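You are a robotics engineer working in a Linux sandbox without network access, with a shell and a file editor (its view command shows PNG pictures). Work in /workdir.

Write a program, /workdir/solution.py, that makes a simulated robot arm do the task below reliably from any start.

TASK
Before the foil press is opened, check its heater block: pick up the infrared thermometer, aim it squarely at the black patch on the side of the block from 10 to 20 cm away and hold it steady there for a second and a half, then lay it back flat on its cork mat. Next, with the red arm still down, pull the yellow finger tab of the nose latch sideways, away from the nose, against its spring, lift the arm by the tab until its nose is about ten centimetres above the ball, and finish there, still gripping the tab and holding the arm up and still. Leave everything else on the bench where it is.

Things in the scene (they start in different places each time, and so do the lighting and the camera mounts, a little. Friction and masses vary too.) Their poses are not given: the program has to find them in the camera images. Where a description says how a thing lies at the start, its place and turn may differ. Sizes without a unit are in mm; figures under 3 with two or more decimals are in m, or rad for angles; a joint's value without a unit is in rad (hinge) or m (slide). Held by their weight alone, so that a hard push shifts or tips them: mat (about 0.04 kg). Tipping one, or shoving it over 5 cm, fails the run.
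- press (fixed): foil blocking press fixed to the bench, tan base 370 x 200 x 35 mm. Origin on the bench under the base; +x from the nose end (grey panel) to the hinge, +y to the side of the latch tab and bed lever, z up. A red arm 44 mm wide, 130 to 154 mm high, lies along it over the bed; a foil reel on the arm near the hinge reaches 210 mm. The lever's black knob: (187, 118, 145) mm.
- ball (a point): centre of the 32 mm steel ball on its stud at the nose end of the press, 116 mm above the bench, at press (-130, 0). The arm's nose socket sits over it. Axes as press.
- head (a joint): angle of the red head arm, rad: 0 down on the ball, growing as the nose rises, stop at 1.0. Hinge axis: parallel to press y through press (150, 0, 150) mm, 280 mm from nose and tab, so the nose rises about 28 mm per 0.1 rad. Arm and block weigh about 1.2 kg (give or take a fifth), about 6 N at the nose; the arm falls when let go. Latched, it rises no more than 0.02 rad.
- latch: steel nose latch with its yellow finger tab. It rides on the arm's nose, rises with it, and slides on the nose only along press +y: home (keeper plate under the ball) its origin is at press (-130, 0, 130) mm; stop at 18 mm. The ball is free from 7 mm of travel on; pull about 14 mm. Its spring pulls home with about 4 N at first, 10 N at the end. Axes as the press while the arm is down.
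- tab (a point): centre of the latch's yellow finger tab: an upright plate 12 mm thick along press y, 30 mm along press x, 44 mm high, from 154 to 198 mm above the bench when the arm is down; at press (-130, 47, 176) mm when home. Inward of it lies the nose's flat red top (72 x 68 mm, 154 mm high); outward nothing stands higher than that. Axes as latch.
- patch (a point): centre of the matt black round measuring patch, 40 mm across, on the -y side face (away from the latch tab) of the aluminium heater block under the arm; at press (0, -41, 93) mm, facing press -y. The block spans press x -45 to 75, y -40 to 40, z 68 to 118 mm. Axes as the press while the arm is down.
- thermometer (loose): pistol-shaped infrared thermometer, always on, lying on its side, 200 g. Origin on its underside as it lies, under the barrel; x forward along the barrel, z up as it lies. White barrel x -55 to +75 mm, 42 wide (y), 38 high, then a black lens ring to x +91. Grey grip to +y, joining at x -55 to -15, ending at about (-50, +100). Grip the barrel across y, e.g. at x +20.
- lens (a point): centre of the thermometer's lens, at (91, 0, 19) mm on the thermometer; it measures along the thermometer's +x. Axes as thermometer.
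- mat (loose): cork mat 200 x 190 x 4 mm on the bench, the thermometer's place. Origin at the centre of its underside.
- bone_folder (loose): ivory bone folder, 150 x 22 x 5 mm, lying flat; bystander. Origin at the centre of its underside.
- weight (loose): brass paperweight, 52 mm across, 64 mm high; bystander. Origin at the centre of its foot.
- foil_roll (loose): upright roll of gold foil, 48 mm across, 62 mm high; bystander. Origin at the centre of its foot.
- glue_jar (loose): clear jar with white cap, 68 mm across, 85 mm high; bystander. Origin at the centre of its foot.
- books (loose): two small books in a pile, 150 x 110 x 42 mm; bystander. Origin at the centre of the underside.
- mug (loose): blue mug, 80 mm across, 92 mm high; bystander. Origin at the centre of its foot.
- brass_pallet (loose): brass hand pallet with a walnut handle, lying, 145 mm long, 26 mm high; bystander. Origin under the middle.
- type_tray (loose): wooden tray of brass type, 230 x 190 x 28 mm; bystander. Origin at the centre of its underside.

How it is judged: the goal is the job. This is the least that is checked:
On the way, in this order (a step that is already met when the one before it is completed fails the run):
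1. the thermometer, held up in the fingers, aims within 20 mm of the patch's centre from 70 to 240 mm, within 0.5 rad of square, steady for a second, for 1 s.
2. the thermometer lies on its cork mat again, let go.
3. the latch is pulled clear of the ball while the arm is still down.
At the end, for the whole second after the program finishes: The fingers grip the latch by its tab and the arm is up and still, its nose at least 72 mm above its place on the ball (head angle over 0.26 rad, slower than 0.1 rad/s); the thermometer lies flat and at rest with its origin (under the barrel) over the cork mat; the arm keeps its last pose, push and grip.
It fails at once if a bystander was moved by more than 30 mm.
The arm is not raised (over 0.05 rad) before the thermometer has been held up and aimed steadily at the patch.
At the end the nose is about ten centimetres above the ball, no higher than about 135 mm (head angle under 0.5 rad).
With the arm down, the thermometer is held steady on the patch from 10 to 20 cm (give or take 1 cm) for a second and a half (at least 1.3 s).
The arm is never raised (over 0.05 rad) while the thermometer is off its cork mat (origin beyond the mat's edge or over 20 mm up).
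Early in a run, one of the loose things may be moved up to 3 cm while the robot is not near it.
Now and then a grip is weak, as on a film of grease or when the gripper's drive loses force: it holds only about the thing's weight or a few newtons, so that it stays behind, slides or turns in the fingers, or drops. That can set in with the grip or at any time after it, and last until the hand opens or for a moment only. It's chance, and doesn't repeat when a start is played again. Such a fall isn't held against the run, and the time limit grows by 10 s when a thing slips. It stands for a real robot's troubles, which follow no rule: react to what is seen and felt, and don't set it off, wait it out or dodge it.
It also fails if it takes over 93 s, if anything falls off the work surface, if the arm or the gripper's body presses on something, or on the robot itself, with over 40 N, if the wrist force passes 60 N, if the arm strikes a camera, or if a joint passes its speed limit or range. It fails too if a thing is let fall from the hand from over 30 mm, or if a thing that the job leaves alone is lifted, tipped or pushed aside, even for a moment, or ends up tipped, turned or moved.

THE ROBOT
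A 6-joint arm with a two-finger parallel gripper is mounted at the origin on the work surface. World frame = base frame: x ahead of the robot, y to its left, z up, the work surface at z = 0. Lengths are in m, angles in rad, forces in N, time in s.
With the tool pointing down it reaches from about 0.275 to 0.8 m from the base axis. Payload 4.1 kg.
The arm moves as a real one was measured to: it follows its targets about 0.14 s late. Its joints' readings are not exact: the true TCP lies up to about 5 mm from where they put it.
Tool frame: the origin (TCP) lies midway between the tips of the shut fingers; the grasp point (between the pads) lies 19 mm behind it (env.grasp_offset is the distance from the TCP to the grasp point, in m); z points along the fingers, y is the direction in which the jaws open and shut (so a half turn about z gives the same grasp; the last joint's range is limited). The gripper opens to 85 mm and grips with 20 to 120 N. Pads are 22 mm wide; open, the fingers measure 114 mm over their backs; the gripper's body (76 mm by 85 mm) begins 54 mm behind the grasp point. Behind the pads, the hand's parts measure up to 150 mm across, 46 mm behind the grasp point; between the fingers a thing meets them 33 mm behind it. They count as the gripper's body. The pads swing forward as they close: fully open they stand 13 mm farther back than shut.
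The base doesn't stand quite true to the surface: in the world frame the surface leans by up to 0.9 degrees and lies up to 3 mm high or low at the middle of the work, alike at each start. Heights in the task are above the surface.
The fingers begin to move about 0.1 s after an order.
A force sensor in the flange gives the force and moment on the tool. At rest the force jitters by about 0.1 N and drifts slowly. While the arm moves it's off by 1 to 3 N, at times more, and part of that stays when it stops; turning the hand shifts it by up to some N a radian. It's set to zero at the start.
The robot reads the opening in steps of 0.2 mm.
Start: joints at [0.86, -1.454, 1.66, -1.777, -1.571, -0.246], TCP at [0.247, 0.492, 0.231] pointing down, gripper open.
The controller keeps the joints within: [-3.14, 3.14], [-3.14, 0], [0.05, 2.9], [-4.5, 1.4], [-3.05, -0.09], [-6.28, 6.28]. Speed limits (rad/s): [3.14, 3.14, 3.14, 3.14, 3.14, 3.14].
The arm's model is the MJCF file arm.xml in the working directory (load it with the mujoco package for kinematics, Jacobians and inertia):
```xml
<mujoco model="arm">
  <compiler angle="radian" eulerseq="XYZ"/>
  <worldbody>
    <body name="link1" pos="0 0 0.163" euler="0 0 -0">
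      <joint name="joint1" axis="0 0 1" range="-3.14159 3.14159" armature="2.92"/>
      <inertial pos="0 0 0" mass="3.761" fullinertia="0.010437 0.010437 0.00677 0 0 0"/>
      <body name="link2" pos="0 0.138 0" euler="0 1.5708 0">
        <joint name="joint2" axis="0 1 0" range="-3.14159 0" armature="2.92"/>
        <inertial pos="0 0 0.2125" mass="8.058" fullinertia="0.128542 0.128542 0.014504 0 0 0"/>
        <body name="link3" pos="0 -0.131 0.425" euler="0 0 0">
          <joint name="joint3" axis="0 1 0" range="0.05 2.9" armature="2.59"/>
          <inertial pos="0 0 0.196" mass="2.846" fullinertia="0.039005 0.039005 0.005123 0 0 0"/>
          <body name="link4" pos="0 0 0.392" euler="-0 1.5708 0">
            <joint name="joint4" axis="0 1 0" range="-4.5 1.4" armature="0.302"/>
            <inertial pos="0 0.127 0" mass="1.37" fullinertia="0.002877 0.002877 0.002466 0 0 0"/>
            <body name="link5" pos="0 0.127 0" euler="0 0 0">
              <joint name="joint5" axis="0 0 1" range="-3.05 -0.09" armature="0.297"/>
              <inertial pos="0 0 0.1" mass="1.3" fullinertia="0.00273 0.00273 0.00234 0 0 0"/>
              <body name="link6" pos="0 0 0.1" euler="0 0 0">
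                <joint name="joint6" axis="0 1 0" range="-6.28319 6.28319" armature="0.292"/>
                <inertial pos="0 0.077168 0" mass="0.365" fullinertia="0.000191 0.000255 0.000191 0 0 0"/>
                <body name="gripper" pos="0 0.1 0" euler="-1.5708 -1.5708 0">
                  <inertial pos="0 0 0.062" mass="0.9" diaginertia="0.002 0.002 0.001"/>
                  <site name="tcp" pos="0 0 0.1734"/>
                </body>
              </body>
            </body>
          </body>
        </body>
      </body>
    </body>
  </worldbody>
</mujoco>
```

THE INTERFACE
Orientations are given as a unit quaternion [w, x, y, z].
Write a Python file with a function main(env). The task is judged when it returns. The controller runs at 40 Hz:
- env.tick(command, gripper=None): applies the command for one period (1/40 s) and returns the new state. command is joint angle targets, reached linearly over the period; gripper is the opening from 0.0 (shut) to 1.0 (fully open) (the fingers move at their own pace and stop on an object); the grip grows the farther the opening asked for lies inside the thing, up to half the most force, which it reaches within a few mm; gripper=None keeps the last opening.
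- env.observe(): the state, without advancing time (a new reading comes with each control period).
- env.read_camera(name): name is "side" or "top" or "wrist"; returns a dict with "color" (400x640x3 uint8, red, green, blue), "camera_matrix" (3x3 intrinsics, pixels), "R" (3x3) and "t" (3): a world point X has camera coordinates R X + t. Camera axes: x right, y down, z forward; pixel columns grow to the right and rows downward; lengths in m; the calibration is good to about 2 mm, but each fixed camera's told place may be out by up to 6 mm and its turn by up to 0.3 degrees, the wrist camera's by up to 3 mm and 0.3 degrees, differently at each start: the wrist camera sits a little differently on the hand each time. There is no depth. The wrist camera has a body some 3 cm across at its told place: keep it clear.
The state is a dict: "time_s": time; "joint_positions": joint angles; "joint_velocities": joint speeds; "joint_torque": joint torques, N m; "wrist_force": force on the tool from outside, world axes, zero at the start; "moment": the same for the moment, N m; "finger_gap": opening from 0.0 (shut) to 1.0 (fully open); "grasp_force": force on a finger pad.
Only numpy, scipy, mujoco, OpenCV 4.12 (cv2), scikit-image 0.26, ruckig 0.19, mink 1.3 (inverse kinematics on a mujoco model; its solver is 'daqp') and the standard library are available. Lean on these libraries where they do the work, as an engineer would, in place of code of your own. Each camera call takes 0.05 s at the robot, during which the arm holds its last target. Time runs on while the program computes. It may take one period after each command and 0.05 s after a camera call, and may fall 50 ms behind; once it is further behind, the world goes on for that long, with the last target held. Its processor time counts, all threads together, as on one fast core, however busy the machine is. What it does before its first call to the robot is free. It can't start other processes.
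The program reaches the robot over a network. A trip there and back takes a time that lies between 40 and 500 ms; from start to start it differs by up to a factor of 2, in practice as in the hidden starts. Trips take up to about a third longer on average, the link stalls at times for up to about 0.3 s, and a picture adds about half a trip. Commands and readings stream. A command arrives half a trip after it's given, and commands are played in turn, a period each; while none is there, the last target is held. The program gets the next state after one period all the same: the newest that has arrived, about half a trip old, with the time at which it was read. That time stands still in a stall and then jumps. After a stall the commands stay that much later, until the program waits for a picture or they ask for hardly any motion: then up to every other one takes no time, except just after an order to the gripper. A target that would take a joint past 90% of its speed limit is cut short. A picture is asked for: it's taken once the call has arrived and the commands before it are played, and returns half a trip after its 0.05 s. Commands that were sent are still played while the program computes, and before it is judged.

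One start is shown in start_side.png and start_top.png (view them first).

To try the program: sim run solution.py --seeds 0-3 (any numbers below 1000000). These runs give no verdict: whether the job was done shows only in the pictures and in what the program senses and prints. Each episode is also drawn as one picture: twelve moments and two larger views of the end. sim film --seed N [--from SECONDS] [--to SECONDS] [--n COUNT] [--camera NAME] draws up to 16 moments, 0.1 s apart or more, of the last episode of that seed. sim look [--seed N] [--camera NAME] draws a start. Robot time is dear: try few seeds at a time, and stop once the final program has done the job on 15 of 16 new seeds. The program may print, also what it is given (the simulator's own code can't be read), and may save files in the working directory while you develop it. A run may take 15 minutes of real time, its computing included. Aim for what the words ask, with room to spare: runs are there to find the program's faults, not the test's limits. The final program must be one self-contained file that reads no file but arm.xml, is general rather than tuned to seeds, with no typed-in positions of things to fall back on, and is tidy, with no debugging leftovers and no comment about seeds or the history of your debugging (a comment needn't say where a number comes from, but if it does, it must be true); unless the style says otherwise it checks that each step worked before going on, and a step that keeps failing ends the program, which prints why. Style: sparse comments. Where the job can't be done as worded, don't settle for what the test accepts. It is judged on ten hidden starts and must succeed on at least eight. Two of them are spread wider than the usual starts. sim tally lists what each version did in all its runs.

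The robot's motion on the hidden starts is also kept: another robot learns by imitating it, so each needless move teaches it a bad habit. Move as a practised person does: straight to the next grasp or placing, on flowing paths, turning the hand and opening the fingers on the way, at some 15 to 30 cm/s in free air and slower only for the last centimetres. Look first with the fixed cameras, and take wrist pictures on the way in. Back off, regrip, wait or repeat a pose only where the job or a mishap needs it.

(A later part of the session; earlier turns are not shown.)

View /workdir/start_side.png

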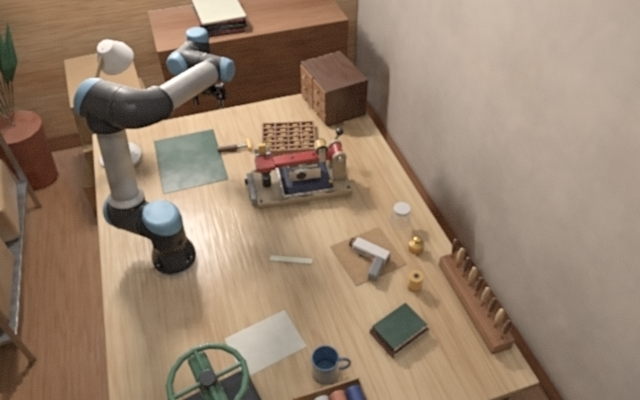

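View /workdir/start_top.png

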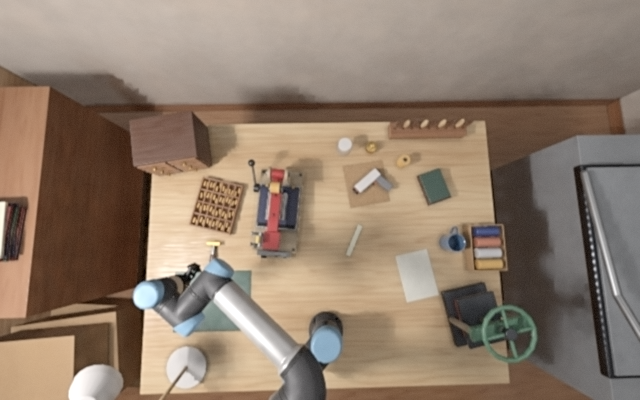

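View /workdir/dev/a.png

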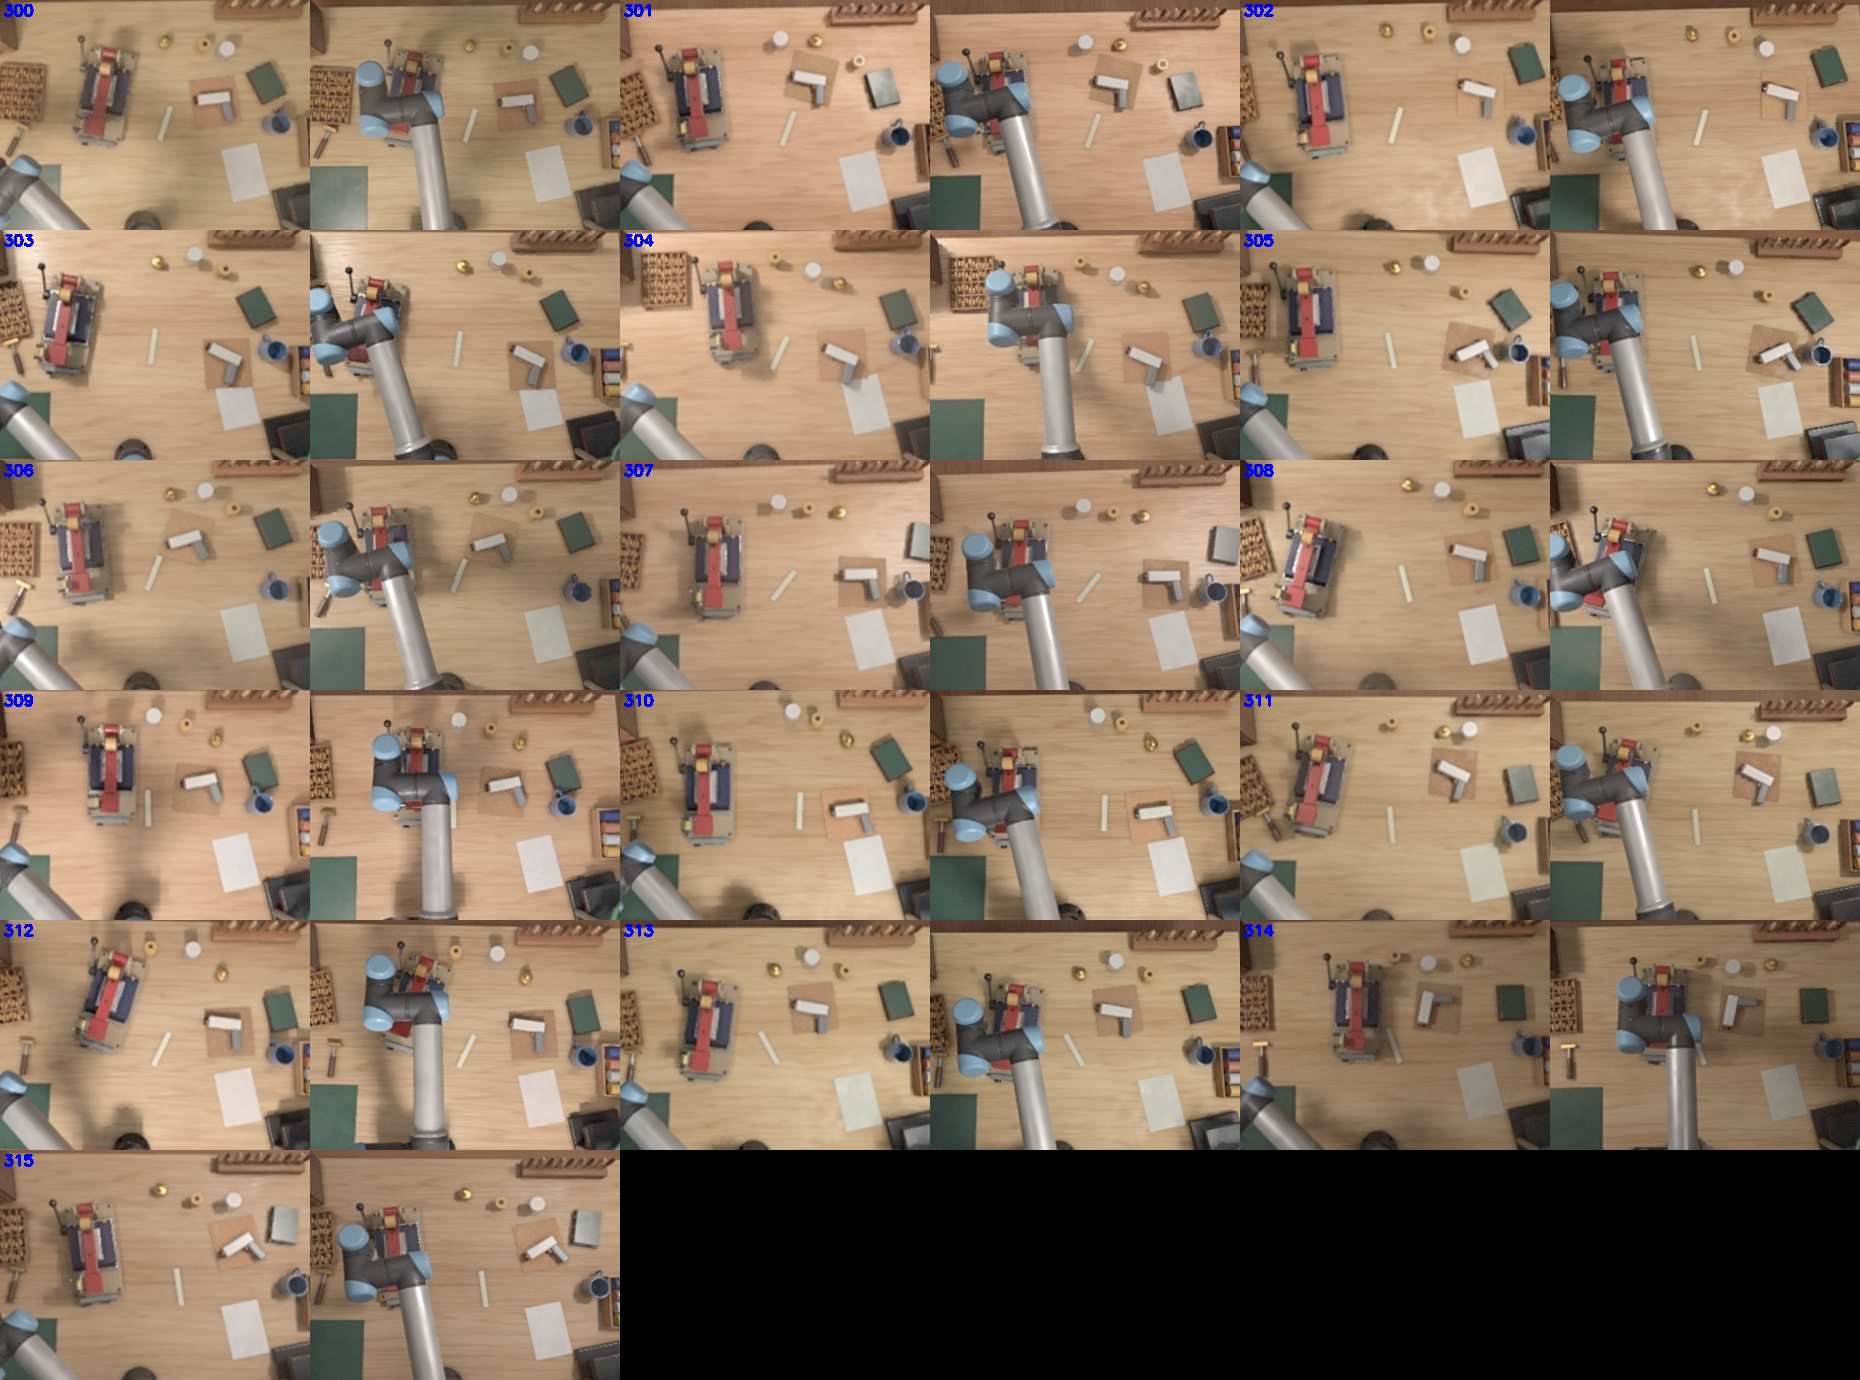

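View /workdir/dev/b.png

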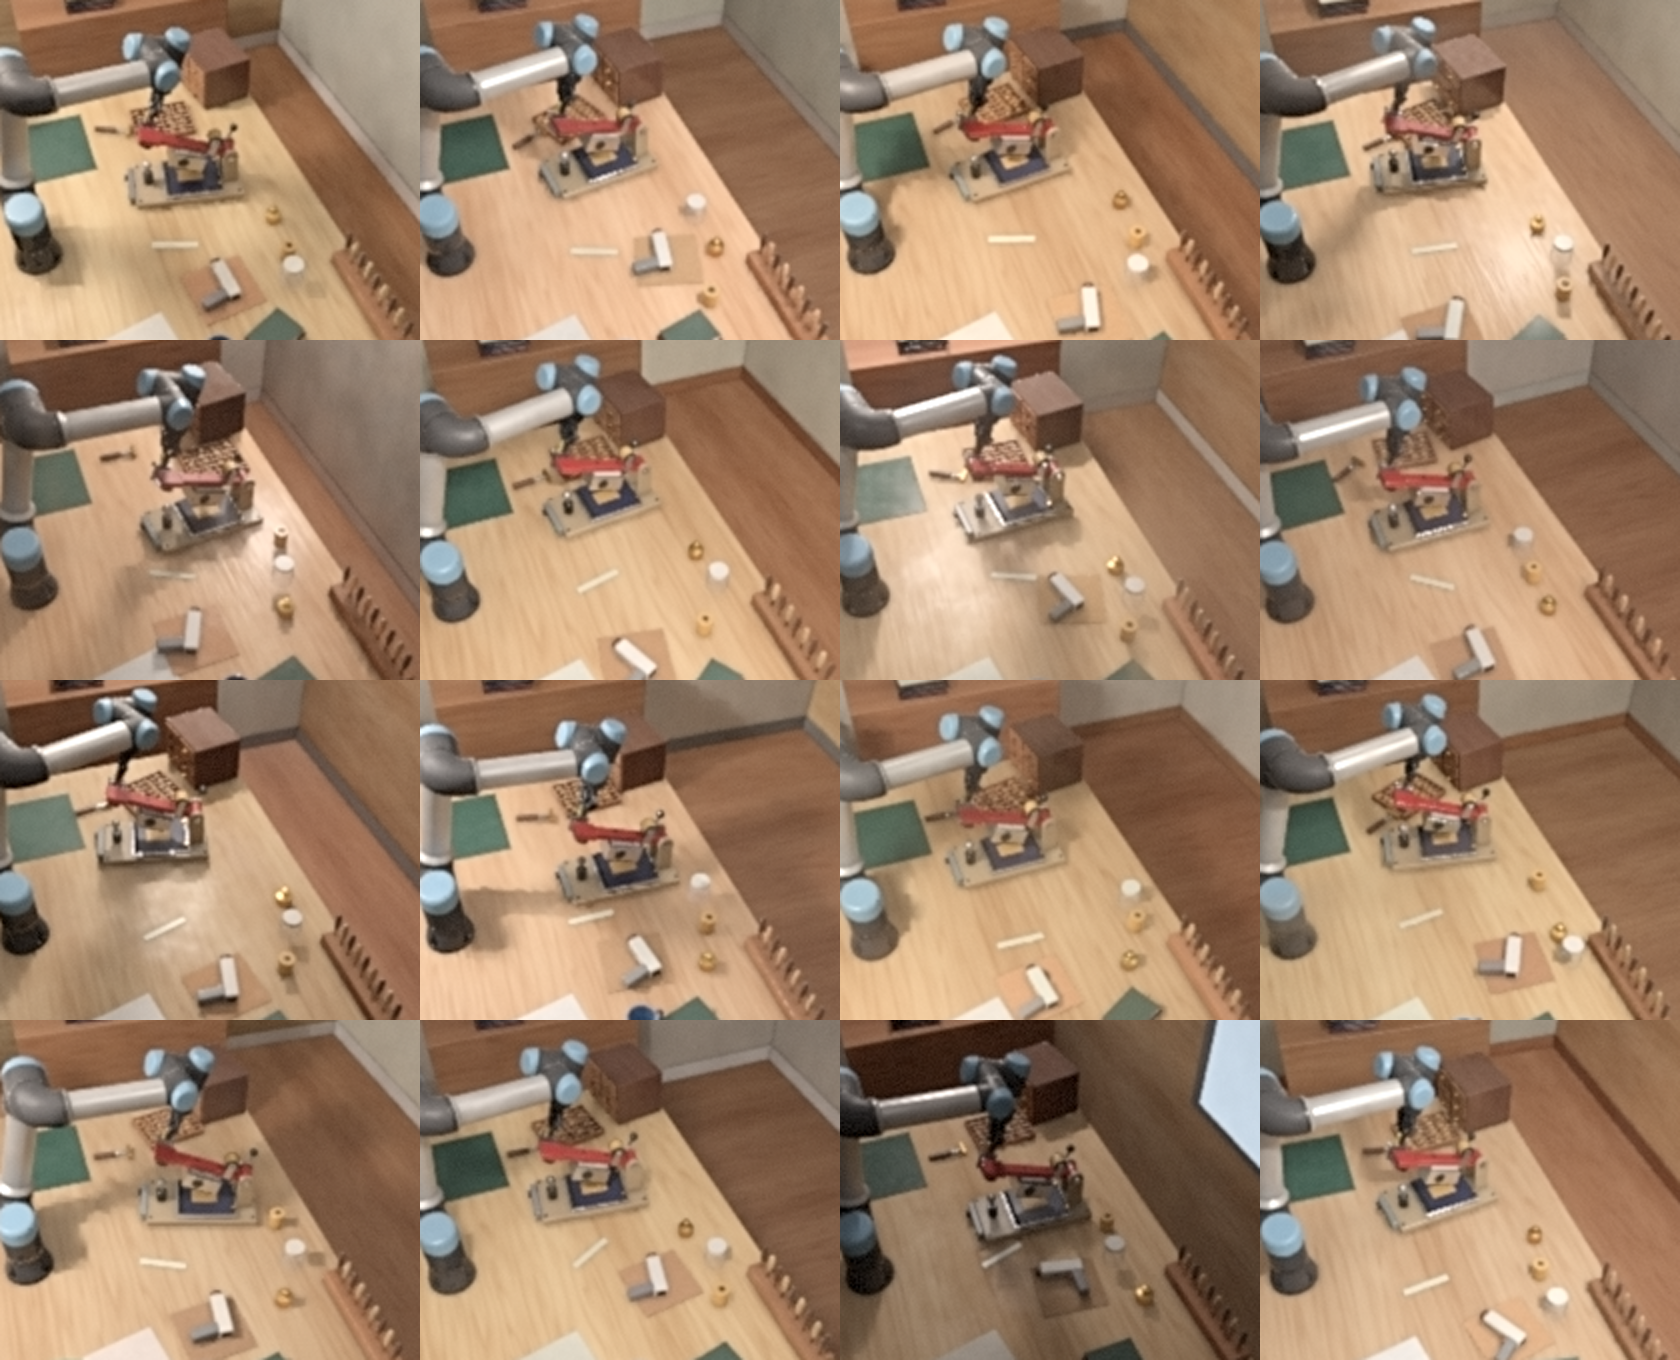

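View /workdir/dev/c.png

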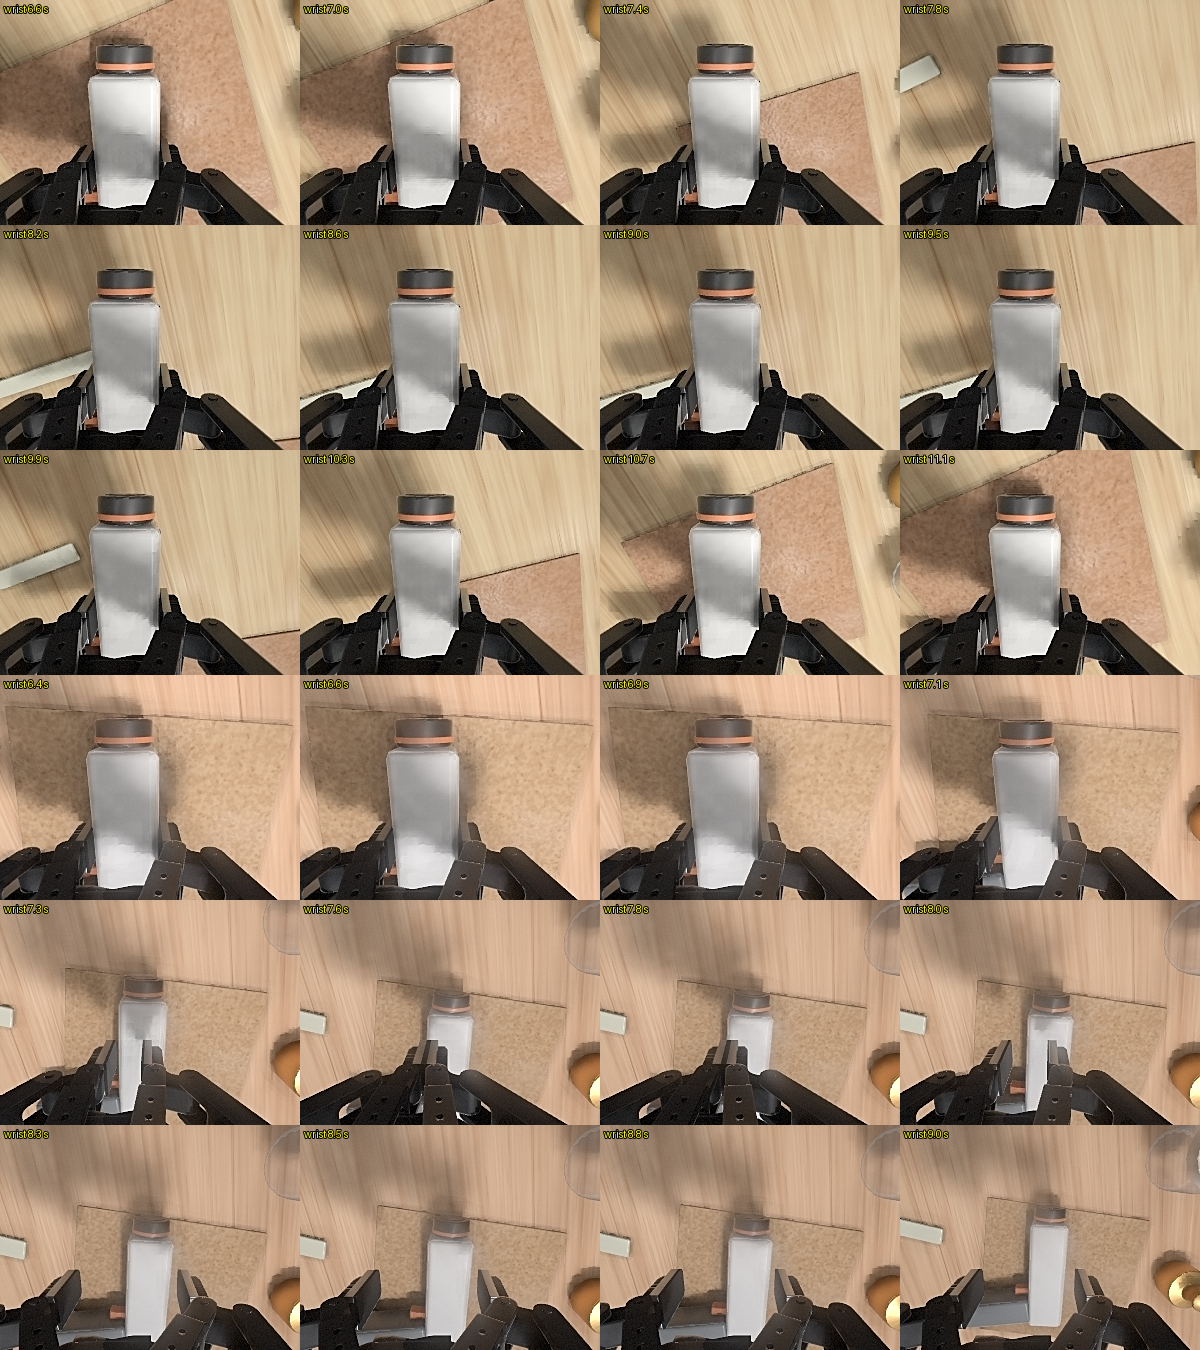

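```bash
cd /workdir && md5sum solution.py && sim tally | tail -40 && wc -l solution.py
```

```bash
cd /workdir && sed -n 1,420p solution.py
```

```bash
cd /workdir && sed -n '421,$p' solution.py
```

```text
0e677246040d322b9c3fab010a1a66b6  solution.py
versions 1-6: 17 runs
version 7, dev/injB.py: 1 runs, on seeds 10; peak wrist force 12 N, highest fall 61 mm, largest shift of a thing to be left alone 0 mm
version 8, dev/injA.py: 1 runs, on seeds 11; peak wrist force 2 N, highest fall 0 mm, largest shift of a thing to be left alone 0 mm
version 9, dev/injB.py: 1 runs, on seeds 12; peak wrist force 41 N, highest fall 0 mm, largest shift of a thing to be left alone 0 mm
version 10, dev/injA.py: 1 runs, on seeds 11; peak wrist force 62 N, highest fall 0 mm, largest shift of a thing to be left alone 0 mm
version 11, dev/injC.py: 1 runs, on seeds 13; peak wrist force 24 N, highest fall 0 mm, largest shift of a thing to be left alone 0 mm
version 12, dev/injA.py: 1 runs, on seeds 11; peak wrist force 37 N, highest fall 0 mm, largest shift of a thing to be left alone 0 mm
version 13, dev/injB.py: 1 runs, on seeds 14; peak wrist force 67 N, highest fall 34 mm, largest shift of a thing to be left alone 0 mm
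version 14, dev/run.py: 6 runs, on seeds 15-20; peak wrist force 11 N, highest fall 0 mm, largest shift of a thing to be left alone 0 mm
version 15, dev/injB.py: 1 runs, on seeds 14; peak wrist force 10 N, highest fall 29 mm, largest shift of a thing to be left alone 0 mm
version 16, dev/injA.py: 1 runs, on seeds 22; peak wrist force 12 N, highest fall 0 mm, largest shift of a thing to be left alone 0 mm
version 17, solution.py: 8 runs, on seeds 200-207; peak wrist force 35 N, highest fall 1 mm, largest shift of a thing to be left alone 0 mm
version 18, solution.py as it stands: 16 runs, on seeds 300-315; peak wrist force 31 N, highest fall 1 mm, largest shift of a thing to be left alone 0 mm
771 solution.py
```

```text
"""Check the foil press's heater block with the thermometer, then unlatch and raise its arm."""
import itertools
from collections import namedtuple

import cv2
import mink
import mujoco
import numpy as np
import ruckig
from scipy.interpolate import BSpline
from scipy.spatial.transform import Rotation

cv2.setNumThreads(1)

MM = 1e-3
PERIOD = 1 / 40
FULL_OPENING = 85 * MM
CRUISE = 0.28  # m/s
TURN_RATE = 1.6  # rad/s
FIRM_GRIP = 25.0  # N
TRIES = 5

WORK_AREA = (0.2, -0.75), (0.82, 0.65)
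MAT_HEIGHT = 4 * MM
BARREL_WIDTH = 42 * MM
TAB_WIDTH = 12 * MM
AIM_DISTANCE = 145 * MM
AIM_TIME = 1.5
LATCH_PULL = 14 * MM
OPEN_ANGLE = 0.357


class Failure(Exception):
    """A step that cannot be completed."""


class Dropped(Exception):
    """The thermometer is no longer between the fingers."""


# ---------------------------------------------------------------- poses

def pose(x=0.0, y=0.0, z=0.0, yaw=0.0, pitch=0.0, roll=0.0):
    T = np.eye(4)
    T[:3, :3] = Rotation.from_euler('ZYX', [yaw, pitch, roll]).as_matrix()
    T[:3, 3] = x, y, z
    return T


def coords(T):
    return np.r_[T[:3, 3], Rotation.from_matrix(T[:3, :3]).as_euler('ZYX')]


def apply(T, points):
    return np.asarray(points) @ T[:3, :3].T + T[:3, 3]


def above(T, height):
    return T[:3, 3] + (0, 0, height)


def difference(A, B):
    """Distance and angle between two frames."""
    return np.linalg.norm(A[:3, 3] - B[:3, 3]), Rotation.from_matrix(A[:3, :3].T @ B[:3, :3]).magnitude()


def wrap(angle):
    return (angle + np.pi) % (2 * np.pi) - np.pi


def head_pose(angle):
    """The red arm's frame in the press frame; the two coincide while it is down."""
    return pose(150 * MM, 0, 150 * MM, pitch=angle) @ pose(-150 * MM, 0, -150 * MM)


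# The hand's frame is the tool's turned over, so that z is up when the fingers point down.
FLIP = pose(roll=np.pi)
PADS = pose(z=19 * MM)
HAND_ON_BARREL = pose(14 * MM, 0, 9 * MM)
HAND_ON_TAB = pose(-130 * MM, 47 * MM, 164 * MM, np.pi)
HAND_OVER_BARREL = pose(-22 * MM, 0, 160 * MM)
HAND_OVER_NOSE = pose(-62 * MM, 23 * MM, 260 * MM, np.pi)
PADS_TO_PATCH = 91 * MM - HAND_ON_BARREL[0, 3] + AIM_DISTANCE
AIMED = pose(0, -(41 + 91) * MM - AIM_DISTANCE, (93 - 19) * MM, np.pi / 2)


# ---------------------------------------------------------------- shapes

Part = namedtuple('Part', 'points colour')
Latch = namedtuple('Latch', 'press angle travel support')


def rounded_box(low, high, radius):
    low, high = np.add(low, radius), np.subtract(high, radius)
    bulge = np.array([d for d in itertools.product((0, 1), repeat=3) if any(d)], float)
    bulge *= radius / np.linalg.norm(bulge, axis=1, keepdims=True)
    return MM * np.vstack([np.where(np.array(side) > 0, high, low) + bulge * side
                           for side in itertools.product((-1, 1), repeat=3)])


def discs(centres, radius, axis):
    a = np.linspace(0, 2 * np.pi, 24, endpoint=False)
    rim = radius * np.insert(np.c_[np.cos(a), np.sin(a)], axis, 0, axis=1)
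    return MM * np.vstack([centre + rim for centre in centres])


# Sizes in mm. The thermometer's glossy flanks mirror the mat, so only its upper faces are modelled.
BARREL = Part(rounded_box((-55, -21, 24), (75, 21, 38), 5), 'pale')
HANDLE = Part(apply(pose(-35 * MM, 15 * MM, 0, 0.17), rounded_box((-17, 0, 25), (16, 86, 35), 5)), 'pale')
COLLAR = Part(discs([(73, 0, 19), (80, 0, 19)], 19, 0), None)
BAND = Part(discs([(77.5, 0, 19), (81, 0, 19)], 17.7, 0), 'orange')
LENS = Part(discs([(81, 0, 19), (91, 0, 19)], 17, 0), 'dark')
NOSE = Part(rounded_box((-166, -34, 126), (-94, 34, 154), 4), 'red')
BEAM = Part(rounded_box((-100, -22, 130), (70, 22, 154), 3), 'red')
HUB = Part(discs([(150, -26, 150), (150, 26, 150)], 21, 1), 'red')
REEL = Part(rounded_box((62, -32, 130), (140, 32, 210), 1), None)
TAB = Part(rounded_box((-145, 41, 154), (-115, 53, 198), 3), 'yellow')
PATCH = Part(discs([(0, -41, 93)], 20, 1), 'dark')


# ---------------------------------------------------------------- vision

class View:
    """A calibrated picture; rows from `clear_rows` on may show the hand and are not trusted."""

    def __init__(self, shot, error_px, clear_rows=None):
        self.image = shot['color'].astype(np.float32)
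        self.K, self.R, self.t = shot['camera_matrix'], shot['R'], shot['t']
        self.error_px = error_px
        self.rows = clear_rows or self.image.shape[0]
        self.centre = -self.R.T @ self.t
        self.maps = {}

    def project(self, points):
        p = (points @ self.R.T + self.t) @ self.K.T
        return p[..., :2] / np.maximum(p[..., 2:], 1e-3)

    def colour(self, name):
        """How strongly each pixel shows the named colour, little affected by shading."""
        if name not in self.maps:
            r, g, b = cv2.split(self.image)
            light = (r + g + b) / 3 + 25
            self.maps[name] = {
                'red': lambda: np.clip(np.minimum(r - g, r + b - 2 * g) / light, 0, 0.7),
                'yellow': lambda: np.clip((2 * g - r - b) / light, 0, 0.4),
                'orange': lambda: (r - b) / 300,
                'pale': lambda: np.clip((b - 0.62 * r) / (light + 50), 0, 0.4),
                'bright': lambda: np.log(b + 25) / 4,
                'dark': lambda: -np.log(light) / 2,
            }[name]()
        return self.maps[name]

    def sample(self, name, pixels):
        pixels = pixels.astype(np.float32)
        return cv2.remap(self.colour(name), pixels[..., 0], pixels[..., 1], cv2.INTER_LINEAR,
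                         borderMode=cv2.BORDER_REPLICATE)


def search(view, layers, height, low, high, cell, yaws):
    """For each yaw, the best (score, x, y, yaw) of a flat template on a level plane between low and high.

    `layers` maps a colour to the template's (part, value) pairs."""
    parts = [part for layer in layers.values() for part, _ in layer]
    margin = 16 * MM
    half = int((max(np.hypot(*p.points[:, :2].T).max() for p in parts) + margin) / cell) + 1
    xs, ys = (np.arange(a - half * cell, b + half * cell, cell) for a, b in zip(low, high))
    X, Y = np.meshgrid(xs, ys)
    pixels = view.project(np.dstack([X, Y, np.full_like(X, height)]))
    planes = {name: view.sample(name, pixels) for name in layers}
    ring = cv2.getStructuringElement(cv2.MORPH_ELLIPSE, (2 * round(margin / cell) + 1,) * 2)

    def draw(layer, yaw):
        canvas = np.zeros((2 * half + 1,) * 2, np.uint8)
        for part, value in layer:
            corners = (apply(pose(yaw=yaw), part.points)[:, :2] / cell + half) * 16
            cv2.fillConvexPoly(canvas, cv2.convexHull(corners.astype(np.int32)), int(255 * value), shift=4)
        return canvas

    matches = []
    for yaw in yaws:
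        mask = cv2.dilate(draw([(p, 1) for p in parts], yaw), ring).astype(np.float32) / 255
        score = 0
        for name, layer in layers.items():
            template = cv2.GaussianBlur(draw(layer, yaw).astype(np.float32), (0, 0), 0.8)
            template = (template - np.average(template, weights=mask)) * mask
            plane = planes[name]
            match, mean, square = (cv2.matchTemplate(a, b / scale, cv2.TM_CCORR) for a, b, scale in (
                (plane, template, np.linalg.norm(template) * np.sqrt(mask.sum())),
                (plane, mask, mask.sum()), (plane * plane, mask, mask.sum())))
            score = score + match / np.sqrt(np.maximum(square - mean * mean, 0) + 0.03 ** 2) / len(layers)
        _, peak, _, (i, j) = cv2.minMaxLoc(score)
        matches.append((peak, xs[i + half], ys[j + half], yaw))
    return matches


def outline(view, parts, frames):
    """For each part: points of its visible outline (in its own frame) and their image normals.

    Later parts hide earlier ones, parts of one colour merge, and one without a colour only hides."""
    pixels = [view.project(apply(T, part.points)).astype(np.float32) for part, T in zip(parts, frames)]
    hulls = [cv2.convexHull(p, returnPoints=False).ravel() for p in pixels]
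    for k, (part, hull) in enumerate(zip(parts, hulls)):
        if part.colour is None:
            continue
        ring = np.r_[hull, hull[0]]
        steps = np.diff(pixels[k][ring], axis=0)
        lengths = np.linalg.norm(steps, axis=1) + 1e-6
        along = np.r_[0, np.cumsum(lengths)]
        count = int(np.clip(along[-1] / 1.5, 8, 120))
        stations = (np.arange(count) + 0.5) / count * along[-1]
        points = np.column_stack([np.interp(stations, along, part.points[ring, a]) for a in range(3)])
        edge = np.searchsorted(along, stations) - 1
        normals = np.c_[steps[edge, 1], -steps[edge, 0]] / lengths[edge, None]
        at = view.project(apply(frames[k], points))
        keep = (at > 3).all(1) & (at < (view.image.shape[1] - 4, view.rows - 4)).all(1)
        for j, other in enumerate(parts):
            if j > k or (j < k and other.colour == part.colour):
                polygon = pixels[j][hulls[j]]
                keep &= np.array([cv2.pointPolygonTest(polygon, tuple(p), True) < -1.5 for p in at])
        if keep.any():
            yield k, points[keep], normals[keep], at[keep]


def edge_offsets(view, colour, at, normals, reach):
    """Where the colour ends along each normal, in pixels, and how sharply (0 to 1)."""
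    steps = np.arange(-np.ceil(reach) - 1.5, np.ceil(reach) + 1.6, 0.5)
    line = at[:, None] + steps[None, :, None] * normals[:, None]
    across = normals[:, None, ::-1] * (1, -1)
    profile = sum(view.sample(colour, line + shift * across) for shift in (-1, 0, 1)) / 3
    fall = profile[:, :-4] + profile[:, 1:-3] - profile[:, 3:-1] - profile[:, 4:]
    steps = steps[2:-2]
    peak = 1 + np.argmax((fall * np.exp(-0.5 * (steps / (1.5 * reach)) ** 2))[:, 1:-1], axis=1)
    before, top, after = (fall[np.arange(len(at)), peak + d] for d in (-1, 0, 1))
    nudge = np.clip(0.5 * (before - after) / np.minimum(before - 2 * top + after, -1e-6), -1, 1)
    return steps[peak] + 0.5 * nudge, np.clip((top - 0.02) / 0.1, 0, 1)


def fit(view, parts, place, guess, spread, reaches):
    """Fit the parts' outlines to the picture; place(x) gives each part's frame.

    `spread` is the uncertainty of the guess (0: known), `reaches` how far edges are sought (mm) in each round.
    Returns x and the share of the outline that lies on an edge."""
    guess, spread = np.array(guess, float), np.maximum(spread, 1e-7)
    x, support = guess.copy(), 0.0
    for reach in reaches:
        frames = place(x)
        nudged = [place(x + 1e-5 * e) for e in np.eye(len(x))]
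        A, b, hits = [np.diag(1 / spread)], [(guess - x) / spread], []
        for k, points, normals, at in outline(view, parts, frames):
            distance = np.linalg.norm(apply(frames[k], points).mean(0) - view.centre)
            reach_px = max(reach * MM * view.K[0, 0] / distance, 2.0)
            offset, sharpness = edge_offsets(view, parts[k].colour, at, normals, reach_px)
            J = np.column_stack([((view.project(apply(f[k], points)) - at) * normals).sum(1) / 1e-5
                                 for f in nudged])
            weight = np.sqrt(sharpness / (1 + (3 * offset / reach_px) ** 2) ** 1.5) / view.error_px
            A.append(J * weight[:, None])
            b.append(offset * weight)
            hits.append((sharpness > 0.3) & (np.abs(offset) < 0.5 * reach_px))
        if sum(map(len, hits)) < 20:
            return x, 0.0
        x = x + np.linalg.lstsq(np.vstack(A), np.concatenate(b), rcond=None)[0]
        support = np.concatenate(hits).mean()
    return x, support


def find_press(top, side):
    """The press's frame: found in the top picture, then averaged with the side picture's fit."""
    layers = {'red': [(NOSE, 1), (BEAM, 1), (HUB, 0.8)]}
    matches = search(top, layers, 154 * MM, *WORK_AREA, 7 * MM, np.radians(np.arange(-180, 180, 6)))

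    def rating(match):
        # The arm also matches end for end; only the right way round is it red on both sides of the reel.
        score, x, y, yaw = match
        spots = apply(pose(x, y, 0, yaw), MM * np.array([[(-85, 0, 154), (30, 0, 154), (150, 0, 170), (100, 0, 205)]]))
        *reds, reel = top.sample('red', top.project(spots))[0]
        return score + min(reds) - reel

    score, *guess = max(matches, key=rating)
    if score < 0.55:
        raise Failure('the press is not in sight')

    def place(p):
        return [pose(p[0], p[1], 0, p[2])] * 4

    first, _ = fit(top, [NOSE, BEAM, REEL], place, guess, (0.03, 0.03, 0.2), (18, 14, 10, 10, 10))
    second, support = fit(side, [NOSE, BEAM, REEL, PATCH], place, first, (0.02, 0.02, 0.01), (20, 16, 12, 10, 10))
    return place((first + second) / 2 if support > 0.3 else first)[0]


def around(T, radius):
    return T[:2, 3] - radius, T[:2, 3] + radius


def likeness(view, T):
    """From 0 to 1: a pale barrel, a pale but darker grip and a dark lens ring are seen where T puts them."""
    def shade(colour, start, end):
        return view.sample(colour, view.project(apply(T, MM * np.linspace(start, end, 9)))[None])

    barrel, grip, ring = ((-35, 0, 38), (55, 0, 38)), ((-39, 38, 35), (-47, 85, 35)), ((78, 0, 36), (94, 0, 36))
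    white = np.median(shade('bright', *barrel))
    cues = [np.median(shade('pale', *grip)) / 0.18, (white - np.median(shade('bright', *grip))) / 0.04,
            (white - shade('bright', *ring).min()) / 0.2]
    return np.clip(np.median(shade('pale', *barrel)) / 0.15, 0, 1) * np.clip(cues, 0, 1) @ (0.5, 0.15, 0.35)


def find_thermometer(view, area, cell):
    """The frame of the lying thermometer, or None."""
    layers = {'pale': [(HANDLE, 0.9), (BARREL, 1)], 'bright': [(HANDLE, 0.3), (BARREL, 1)]}
    matches = search(view, layers, 38 * MM, *area, cell, np.radians(np.arange(-180, 180, 12)))
    score, x, y, yaw = max(((match + likeness(view, pose(x, y, MAT_HEIGHT, yaw))) / 2, x, y, yaw)
                           for match, x, y, yaw in matches)
    found, support = fit(view, [BARREL, HANDLE], lambda p: [pose(*p)] * 2, (x, y, MAT_HEIGHT, yaw),
                         (0.03, 0.03, 0.004, 0.3), (14, 10, 7, 4, 3, 2, 2))
    return pose(*found) if score > 0.72 and support > 0.4 else None


def held_frame(seat):
    """The thermometer in the hand's frame; `seat` is its (x, y, z, yaw, pitch) about the pads, off the planned grip."""
    return PADS @ pose(*seat) @ np.linalg.inv(HAND_ON_BARREL @ PADS)


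def find_seat(view, hand, expected):
    """How the thermometer sits between the pads, or None if it is not seen there."""
    best, best_support = None, 0.55
    for pitch, drop in itertools.product((0, -0.25, -0.5, -0.75, 0.25), (0, -15 * MM)):
        seat, support = fit(view, [BARREL, COLLAR, BAND, LENS], lambda p: [hand @ held_frame(p)] * 4,
                            expected + (0, 0, drop, 0, pitch), (0.02, 0.005, 0.02, 0.02, 0.3), (12, 8, 5, 3, 2, 1, 1))
        if support > best_support and abs(seat[4]) < 1.2:
            best, best_support = seat, support
        if best_support > 0.7:
            break
    return best


def find_latch(view, press, angles, travel, spread):
    """Refit the press's place (x, y, z, yaw), the arm's angle and the latch's travel to a wrist picture."""
    nose = pose(-130 * MM, 0, 154 * MM)

    def place(p):
        head = press @ nose @ pose(*p[:4]) @ np.linalg.inv(nose) @ head_pose(p[4])
        return head, head, head @ pose(y=p[5])

    fits = [fit(view, [NOSE, BEAM, TAB], place, (0, 0, 0, 0, angle, travel), spread, (16, 12, 8, 5, 3, 2, 1.5, 1.5))
            for angle in angles]
    found, support = max(fits, key=lambda f: f[1])
    return Latch(place(np.r_[found[:4], 0, 0])[0], found[4], found[5], support)


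# ---------------------------------------------------------------- robot

class Robot:
    def __init__(self, env):
        self.env = env
        self.arm = mink.Configuration(mujoco.MjModel.from_xml_path('arm.xml'))
        self.reach = mink.FrameTask('tcp', 'site', position_cost=1.0, orientation_cost=1.0)
        self.state = env.observe()
        self.joints = np.array(self.state['joint_positions'])
        self.hand = self.sensed_hand()
        self.opening = FULL_OPENING
        self.closing = []
        self.camera_shift = 0.0

    @property
    def time(self):
        return self.state['time_s']

    @property
    def gap(self):
        return self.state['finger_gap'] * FULL_OPENING

    @property
    def force(self):
        return np.array(self.state['wrist_force'])

    def holds(self, width):
        return self.gap > 0.6 * width and self.state['grasp_force'] > 1.0

    def grips_firmly(self, width):
        return abs(self.gap - width) < 4 * MM and self.state['grasp_force'] > FIRM_GRIP

    def sensed_hand(self):
        self.arm.update(np.array(self.state['joint_positions']))
        return self.arm.get_transform_frame_to_world('tcp', 'site').as_matrix() @ FLIP

    def step(self, hand):
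        self.arm.update(self.joints)
        self.reach.set_target(mink.SE3.from_matrix(hand @ FLIP))
        for _ in range(3):
            self.arm.integrate_inplace(mink.solve_ik(self.arm, [self.reach], 1.0, 'daqp', 1e-8), 1.0)
        if np.linalg.norm(self.reach.compute_error(self.arm)) > 3 * MM:
            raise Failure('a pose is out of reach')
        self.joints, self.hand = self.arm.q.copy(), hand
        self.hold(PERIOD)

    def hold(self, seconds):
        for _ in range(round(seconds / PERIOD)):
            if self.closing:
                self.opening = self.closing.pop(0)
            self.state = self.env.tick(self.joints, self.opening / FULL_OPENING)

    def wait(self, done, timeout):
        start = self.time
        while not done():
            if self.time > start + timeout:
                return False
            self.hold(PERIOD)
        return True

    def settle(self):
        self.wait(lambda: difference(self.sensed_hand(), self.hand)[0] < 1.5 * MM, 1.0)

    def follow(self, path, duration, stop=None):
        """Run path(u), u from 0 to 1, easing in and out; `duration` is its length at full speed.

        Brakes and returns False if stop() comes true."""
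        duration = max(duration, 1e-3)
        planner, now, then = ruckig.Ruckig(1, PERIOD), ruckig.InputParameter(1), ruckig.OutputParameter(1)
        now.target_position = [duration]
        now.max_velocity, now.max_acceleration, now.max_jerk = [1.0], [3.0], [16.0]
        going, result = True, ruckig.Result.Working
```

```text
        while result == ruckig.Result.Working:
            if going and stop and stop():
                going = False
                now.control_interface = ruckig.ControlInterface.Velocity
                now.max_acceleration, now.max_jerk = [8.0], [120.0]
            result = planner.update(now, then)
            then.pass_to_input(now)
            self.step(path(np.clip(then.new_position[0] / duration, 0, 1)))
        return going

    def move(self, goal, via=(), speed=CRUISE, leave=CRUISE, arrive=CRUISE, stop=None, near=None):
        """Flow to the goal along a spline, slower near its ends if asked.

        `via` holds the spline's inner control points, each as (position, share of the turn made).
        `near` is (distance, action): the action is called once, that far from the goal."""
        start, end = coords(self.hand), coords(goal)
        # The heading is joint 1 less joint 6; joint 6 goes the short way unless that winds it up.
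        swing = wrap(np.arctan2(end[1], end[0]) - np.arctan2(start[1], start[0]))
        twist = wrap(swing - (end[3] - start[3]))
        if abs(self.joints[5] + twist) > 5.8:
            twist -= 2 * np.pi * np.sign(twist)
        end[3] = start[3] + swing - twist
        points = [start, *(np.r_[p, start[3:] + share * (end - start)[3:]] for p, share in via), end]
        degree = min(3, len(points) - 1)
        spline = BSpline(np.r_[[0] * degree, np.linspace(0, 1, len(points) - degree + 1), [1] * degree], points, degree)
        u = np.linspace(0, 1, 400)
        steps = np.diff(spline(u), axis=0)
        length, turn = np.linalg.norm(steps[:, :3], axis=1), np.linalg.norm(steps[:, 3:], axis=1)
        gone = np.cumsum(length)
        limit = np.minimum(speed, np.minimum(leave + 5 * gone, arrive + 5 * (gone[-1] - gone)))
        clock = np.r_[0, np.cumsum(np.hypot(length / limit, turn / TURN_RATE) + 1e-9)]
        pending = [near] if near else []

        def path(share):
            point = spline(np.interp(share * clock[-1], clock, u))
            if pending and np.linalg.norm(point[:3] - end[:3]) < near[0]:
                pending.pop()[1]()
            return pose(*point)

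        return self.follow(path, clock[-1], stop)

    def close_on(self, width):
        """Start closing the fingers on a thing of this width, meeting it gently."""
        self.closing = [*np.arange(self.opening, width + 7 * MM, -3 * MM),
                        *np.arange(width + 7 * MM, width - 4 * MM, -1.1 * MM), 0.0]

    def finish_closing(self):
        self.hold(len(self.closing) * PERIOD)

    def grip_lightly(self, width):
        self.opening = width - 0.45 * MM

    def release(self, opening):
        self.opening, self.closing = opening, []
        if not self.wait(lambda: self.gap > opening - 14 * MM, 2.0):
            raise Failure('the fingers do not open')

    def look(self, pause, clear_rows=245):
        """A wrist picture and the hand's frame as it was taken."""
        self.hold(pause)
        shot = self.env.read_camera('wrist')
        self.state = self.env.observe()
        hand = self.sensed_hand()
        shot = dict(shot, t=shot['t'] - shot['R'] @ hand[:3, 1] * self.camera_shift)
        return View(shot, 2, clear_rows), hand

    def fixed_view(self, name):
        return View(self.env.read_camera(name), 6)


# ---------------------------------------------------------------- the job

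class Job:
    def __init__(self, env):
        self.robot = Robot(env)
        self.press = None
        self.home = None
        self.seat = None
        self.slip = None
        self.last_held = None
        self.unloaded = None
        self.measured = False

    def run(self):
        robot = self.robot
        top, side = robot.fixed_view('top'), robot.fixed_view('side')
        self.press = find_press(top, side)
        lying = self.spot_thermometer([top, side], WORK_AREA)
        if lying is None:
            raise Failure('the thermometer is not in sight')
        self.use_thermometer(lying)
        self.go_over_nose()
        lying = self.spot_thermometer(map(robot.fixed_view, ('top', 'side')), around(self.home, 0.15))
        if lying is None or difference(lying, self.home)[0] > 40 * MM:
            print('the thermometer is not seen in its place')
            self.use_thermometer(self.home if lying is None else lying, confirm=True)
            self.go_over_nose()
        self.open_press()

    @staticmethod
    def spot_thermometer(views, area):
        sightings = (find_thermometer(view, area, 6 * MM) for view in views)
        return next((T for T in sightings if T is not None), None)

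    # ------------------------------------------------------------ thermometer

    def use_thermometer(self, lying, confirm=False):
        """Measure, if that is still to do, and leave the thermometer where it first lay.

        With `confirm`, end only on a wrist picture of it lying there."""
        robot = self.robot
        for _ in range(TRIES):
            lying = self.close_in(lying)
            if self.home is None or difference(lying, self.home)[0] < 20 * MM:
                self.home = lying
                if self.measured:
                    return
            try:
                self.pick_up(lying)
                self.measured = self.measured or self.measure()
                self.lay_down()
            except Dropped:
                print('the thermometer slipped out at %.1f s' % robot.time)
                robot.release(70 * MM)
                x, y, _, yaw = coords(self.last_held @ np.linalg.inv(HAND_ON_BARREL))[:4]
                lying = pose(x, y, MAT_HEIGHT, yaw)
                continue
            if self.measured and not confirm:
                return
            lying = self.home
        raise Failure('the thermometer keeps slipping')

    def close_in(self, lying):
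        """Bring the open hand over the thermometer and return its frame as the wrist camera sees it."""
        robot = self.robot
        robot.opening = 66 * MM
        for _ in range(3):
            hover = lying @ HAND_OVER_BARREL
            start, end = robot.hand[:3, 3], hover[:3, 3]
            if self.crosses_press(start, end):
                via = [(np.r_[(start + f * (end - start))[:2], 0.28], share) for f, share in ((0.25, 0.25), (0.9, 1))]
            else:
                via = [(above(robot.hand, 0.6 * max(end[2] - start[2], 0)), 0)] * 2
            robot.move(hover, via)
            view, _ = robot.look(0.125, clear_rows=255)
            seen = find_thermometer(view, around(lying, 0.1), 4 * MM)
            if seen is not None:
                if difference(seen, lying)[0] < 55 * MM:
                    return seen
            else:
                seen = self.spot_thermometer(map(robot.fixed_view, ('side', 'top')), WORK_AREA)
                if seen is None:
                    break
            lying = seen
        raise Failure('the thermometer cannot be found lying flat')

    def crosses_press(self, start, end):
        line = apply(np.linalg.inv(self.press), np.linspace(start, end, 40))
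        return (np.abs(line[:, :2]) < (0.28, 0.16)).all(1).any()

    def pick_up(self, lying):
        robot = self.robot
        goal = lying @ HAND_ON_BARREL
        self.slip, self.last_held = np.zeros(5), goal
        robot.move(goal, [(above(goal, 0.1), 1), (above(goal, 0.055), 1)], arrive=0.06,
                   near=(3 * MM, lambda: robot.close_on(BARREL_WIDTH)))
        for _ in range(2):
            robot.finish_closing()
            picture = robot.look(0.1, clear_rows=280)
            if self.weak() and robot.wait(lambda: not self.weak(), 0.5):
                picture = robot.look(0, clear_rows=280)
            self.seat = find_seat(*picture, np.zeros(5))
            if self.seat is not None and not self.weak():
                # The pads centre the barrel, so a sideways offset is the camera's.
                robot.camera_shift -= self.seat[1]
                self.seat[1] = 0
                return
            print('no firm grip on the thermometer')
            robot.release(66 * MM)
            robot.close_on(BARREL_WIDTH)
        raise Dropped

    def carry(self, goal, stop, **pace):
        """Carry the thermometer in a low arc, higher if it has to swing round or pass the press."""
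        start = self.robot.hand
        top = 0.095 + 0.055 * np.clip((difference(start, goal)[1] - 0.5) / 0.6, 0, 1)
        top = min(top, max(start[2, 3], goal[2, 3]) + difference(start, goal)[0])
        if self.crosses_press(start[:3, 3], goal[:3, 3]):
            top = 0.32
        via = [(np.r_[T[:2, 3], max(top, T[2, 3])], share) for share, T in enumerate((start, goal))]
        if top > 0.1:
            via = via[:1] + via if start[2, 3] < goal[2, 3] else via + via[1:]
        return self.robot.move(goal, via, stop=stop, **pace)

    def lost(self):
        """Whether the thermometer has left the fingers; keeps track of where it last was."""
        if self.robot.holds(BARREL_WIDTH):
            self.last_held = self.robot.sensed_hand()
            return False
        return True

    def weak(self):
        return self.lost() or not self.robot.grips_firmly(BARREL_WIDTH)

    def sits_true(self):
        """Whether the thermometer sits in the fingers as it was gripped; if not, note how it has slipped."""
        robot = self.robot
        view, hand = robot.look(0, clear_rows=280)
        if not robot.wait(lambda: not self.lost(), 0.15):
            raise Dropped
        seat = find_seat(view, hand, self.seat)
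        if seat is None:
            # Out of the picture: its weight swings it tail down and draws it from the pads.
            self.slip = np.array([0, 0, -15 * MM, 0, -0.8])
        else:
            slip = (seat - self.seat) * (1, 0, 1, 0, 1)
            spot_shift = slip[2] - slip[4] * PADS_TO_PATCH
            if np.linalg.norm(slip[:3]) < 4.5 * MM and abs(spot_shift) < 10 * MM:
                return True
            self.slip = slip
        print('the thermometer has shifted in the fingers at %.1f s' % robot.time)
        return False

    def measure(self):
        """Hold the thermometer on the patch; False if it needs a fresh grip first."""
        robot = self.robot
        # Heights count from where it lay, which cancels the wrist camera's error in height.
        goal = pose(z=self.home[2, 3] - MAT_HEIGHT) @ self.press @ AIMED @ HAND_ON_BARREL
        while not self.carry(goal, self.weak, leave=0.08):
            print('the grip on the thermometer weakened at %.1f s' % robot.time)
            if not self.sits_true() or self.weak():
                return False
        robot.settle()
        start = robot.time
        if not self.sits_true():
            return False
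        robot.wait(lambda: robot.time > start + AIM_TIME or self.weak(), 2 * AIM_TIME)
        held_out = robot.time > start + AIM_TIME
        if not (self.sits_true() and held_out):
            return False
        print('thermometer held on the patch for %.1f s' % (robot.time - start))
        return True

    def lay_down(self):
        robot = self.robot
        # The hand leans to level a turned thermometer, but only so far; the mat turns it the rest.
        level = np.r_[self.slip[:4], np.clip(self.slip[4], -0.4, 0.4)]
        goal = pose(z=3 * MM * self.slip.any()) @ self.home @ np.linalg.inv(held_frame(level))
        # In a light grip it gives way between the pads if it meets the mat early.
        if not self.carry(goal, self.lost, arrive=0.03, near=(65 * MM, lambda: robot.grip_lightly(BARREL_WIDTH))):
            raise Dropped
        robot.release(64 * MM)

    # ------------------------------------------------------------ press

    def go_over_nose(self):
        robot = self.robot
        goal = self.press @ HAND_OVER_NOSE
        climb = max(goal[2, 3] - robot.hand[2, 3], 0)
        robot.move(goal, [(above(robot.hand, 0.25 * climb), 0), (above(robot.hand, climb), 0), (above(goal, 0.02), 1)])
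        robot.opening = 40 * MM

    def open_press(self):
        robot = self.robot
        angles, spread = [0.0], (0.02, 0.02, 0.006, 0.04, 0, 0)
        for _ in range(TRIES):
            latch = find_latch(robot.look(0)[0], self.press, angles, 0, spread)
            if latch.support < 0.35:
                raise Failure('the latch cannot be made out')
            self.press = latch.press
            if self.pull_latch(latch) and self.lift_arm(latch.angle):
                return
            robot.release(50 * MM)
            goal = self.press @ HAND_OVER_NOSE
            robot.move(goal, [(above(robot.hand, max(0.27 - robot.hand[2, 3], 0.01)), 0)] * 2)
            robot.settle()
            # A fallen arm may rest on the ball instead of latching again.
            angles, spread = [0.0, 0.07, 0.14], (0.0005, 0.001, 0, 0, 0.1, 0.01)
        raise Failure('the tab keeps slipping')

    def hand_on_tab(self, angle, travel):
        return self.press @ head_pose(angle) @ pose(y=travel) @ HAND_ON_TAB

    def pull_latch(self, latch):
        robot = self.robot
        # Closing a little outward of the tab starts the pull instead of pushing it against its stop.
        begun = max(latch.travel, 0) + 2.5 * MM
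        goal = self.hand_on_tab(latch.angle, begun)
        robot.move(goal, [(above(goal, 0.085), 1), (above(goal, 0.05), 1)], arrive=0.06,
                   near=(3 * MM, lambda: robot.close_on(TAB_WIDTH)))
        self.unloaded = robot.force
        robot.finish_closing()
        if not robot.wait(lambda: robot.grips_firmly(TAB_WIDTH), 0.9):
            print('no firm grip on the tab')
            return False
        robot.move(self.hand_on_tab(latch.angle, LATCH_PULL), speed=0.06, stop=self.strained)
        seen = find_latch(robot.look(0.2)[0], self.press, [latch.angle], LATCH_PULL, (0, 0.003, 0, 0, 0, 0.01))
        spring = (self.unloaded - robot.force) @ self.press[:3, 1]
        if seen.travel > 8.5 * MM and spring > 4 and robot.grips_firmly(TAB_WIDTH):
            print('latch pulled %.0f mm against %.0f N' % (seen.travel / MM, spring))
            return True
        print('the latch is not held clear of the ball')
        robot.move(goal, speed=0.06)
        return False

    def strained(self):
        return np.linalg.norm(self.robot.force - self.unloaded) > 30

    def swing(self, angle, gripping):
        """Turn the hand about the press's hinge for as long as gripping() holds and nothing jams."""
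        grip = np.linalg.inv(self.press) @ self.robot.hand
        self.robot.follow(lambda u: self.press @ head_pose(u * angle) @ grip, abs(angle) / 0.42,
                          lambda: not gripping(TAB_WIDTH) or self.strained())

    def arm_angle(self, pause):
        """The red arm's angle, and how far it has fallen behind the hand."""
        view, hand = self.robot.look(pause)
        lean = -coords(hand)[4]
        angle = find_latch(view, self.press, [lean, lean - 0.07], LATCH_PULL, (0, 0, 0, 0, 0.1, 0.01)).angle
        return angle, lean - angle

    def lift_arm(self, angle):
        """Raise the arm from this angle; if the grip fails, let it down again and return False."""
        robot = self.robot
        for _ in range(3):
            self.swing(OPEN_ANGLE - angle, robot.grips_firmly)
            robot.settle()
            if not robot.holds(TAB_WIDTH):
                break
            angle, lag = self.arm_angle(0.1)
            if lag > 0.012:
                # The tab has slid; a second look shows whether it is still sliding.
                before, (angle, lag) = lag, self.arm_angle(0.2)
                if lag > min(before + 0.004, 0.06):
                    break
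            if not robot.grips_firmly(TAB_WIDTH) or self.strained():
                break
            if angle > OPEN_ANGLE - 0.025:
                print('holding the arm up at %.3f rad' % angle)
                return True
        print('the lift failed at %.1f s' % robot.time)
        if robot.holds(TAB_WIDTH):
            self.swing(-np.clip(angle, 0, -coords(robot.hand)[4]), robot.holds)
        return False


def main(env):
    try:
        Job(env).run()
    except Failure as reason:
        print('stopped:', reason)
```

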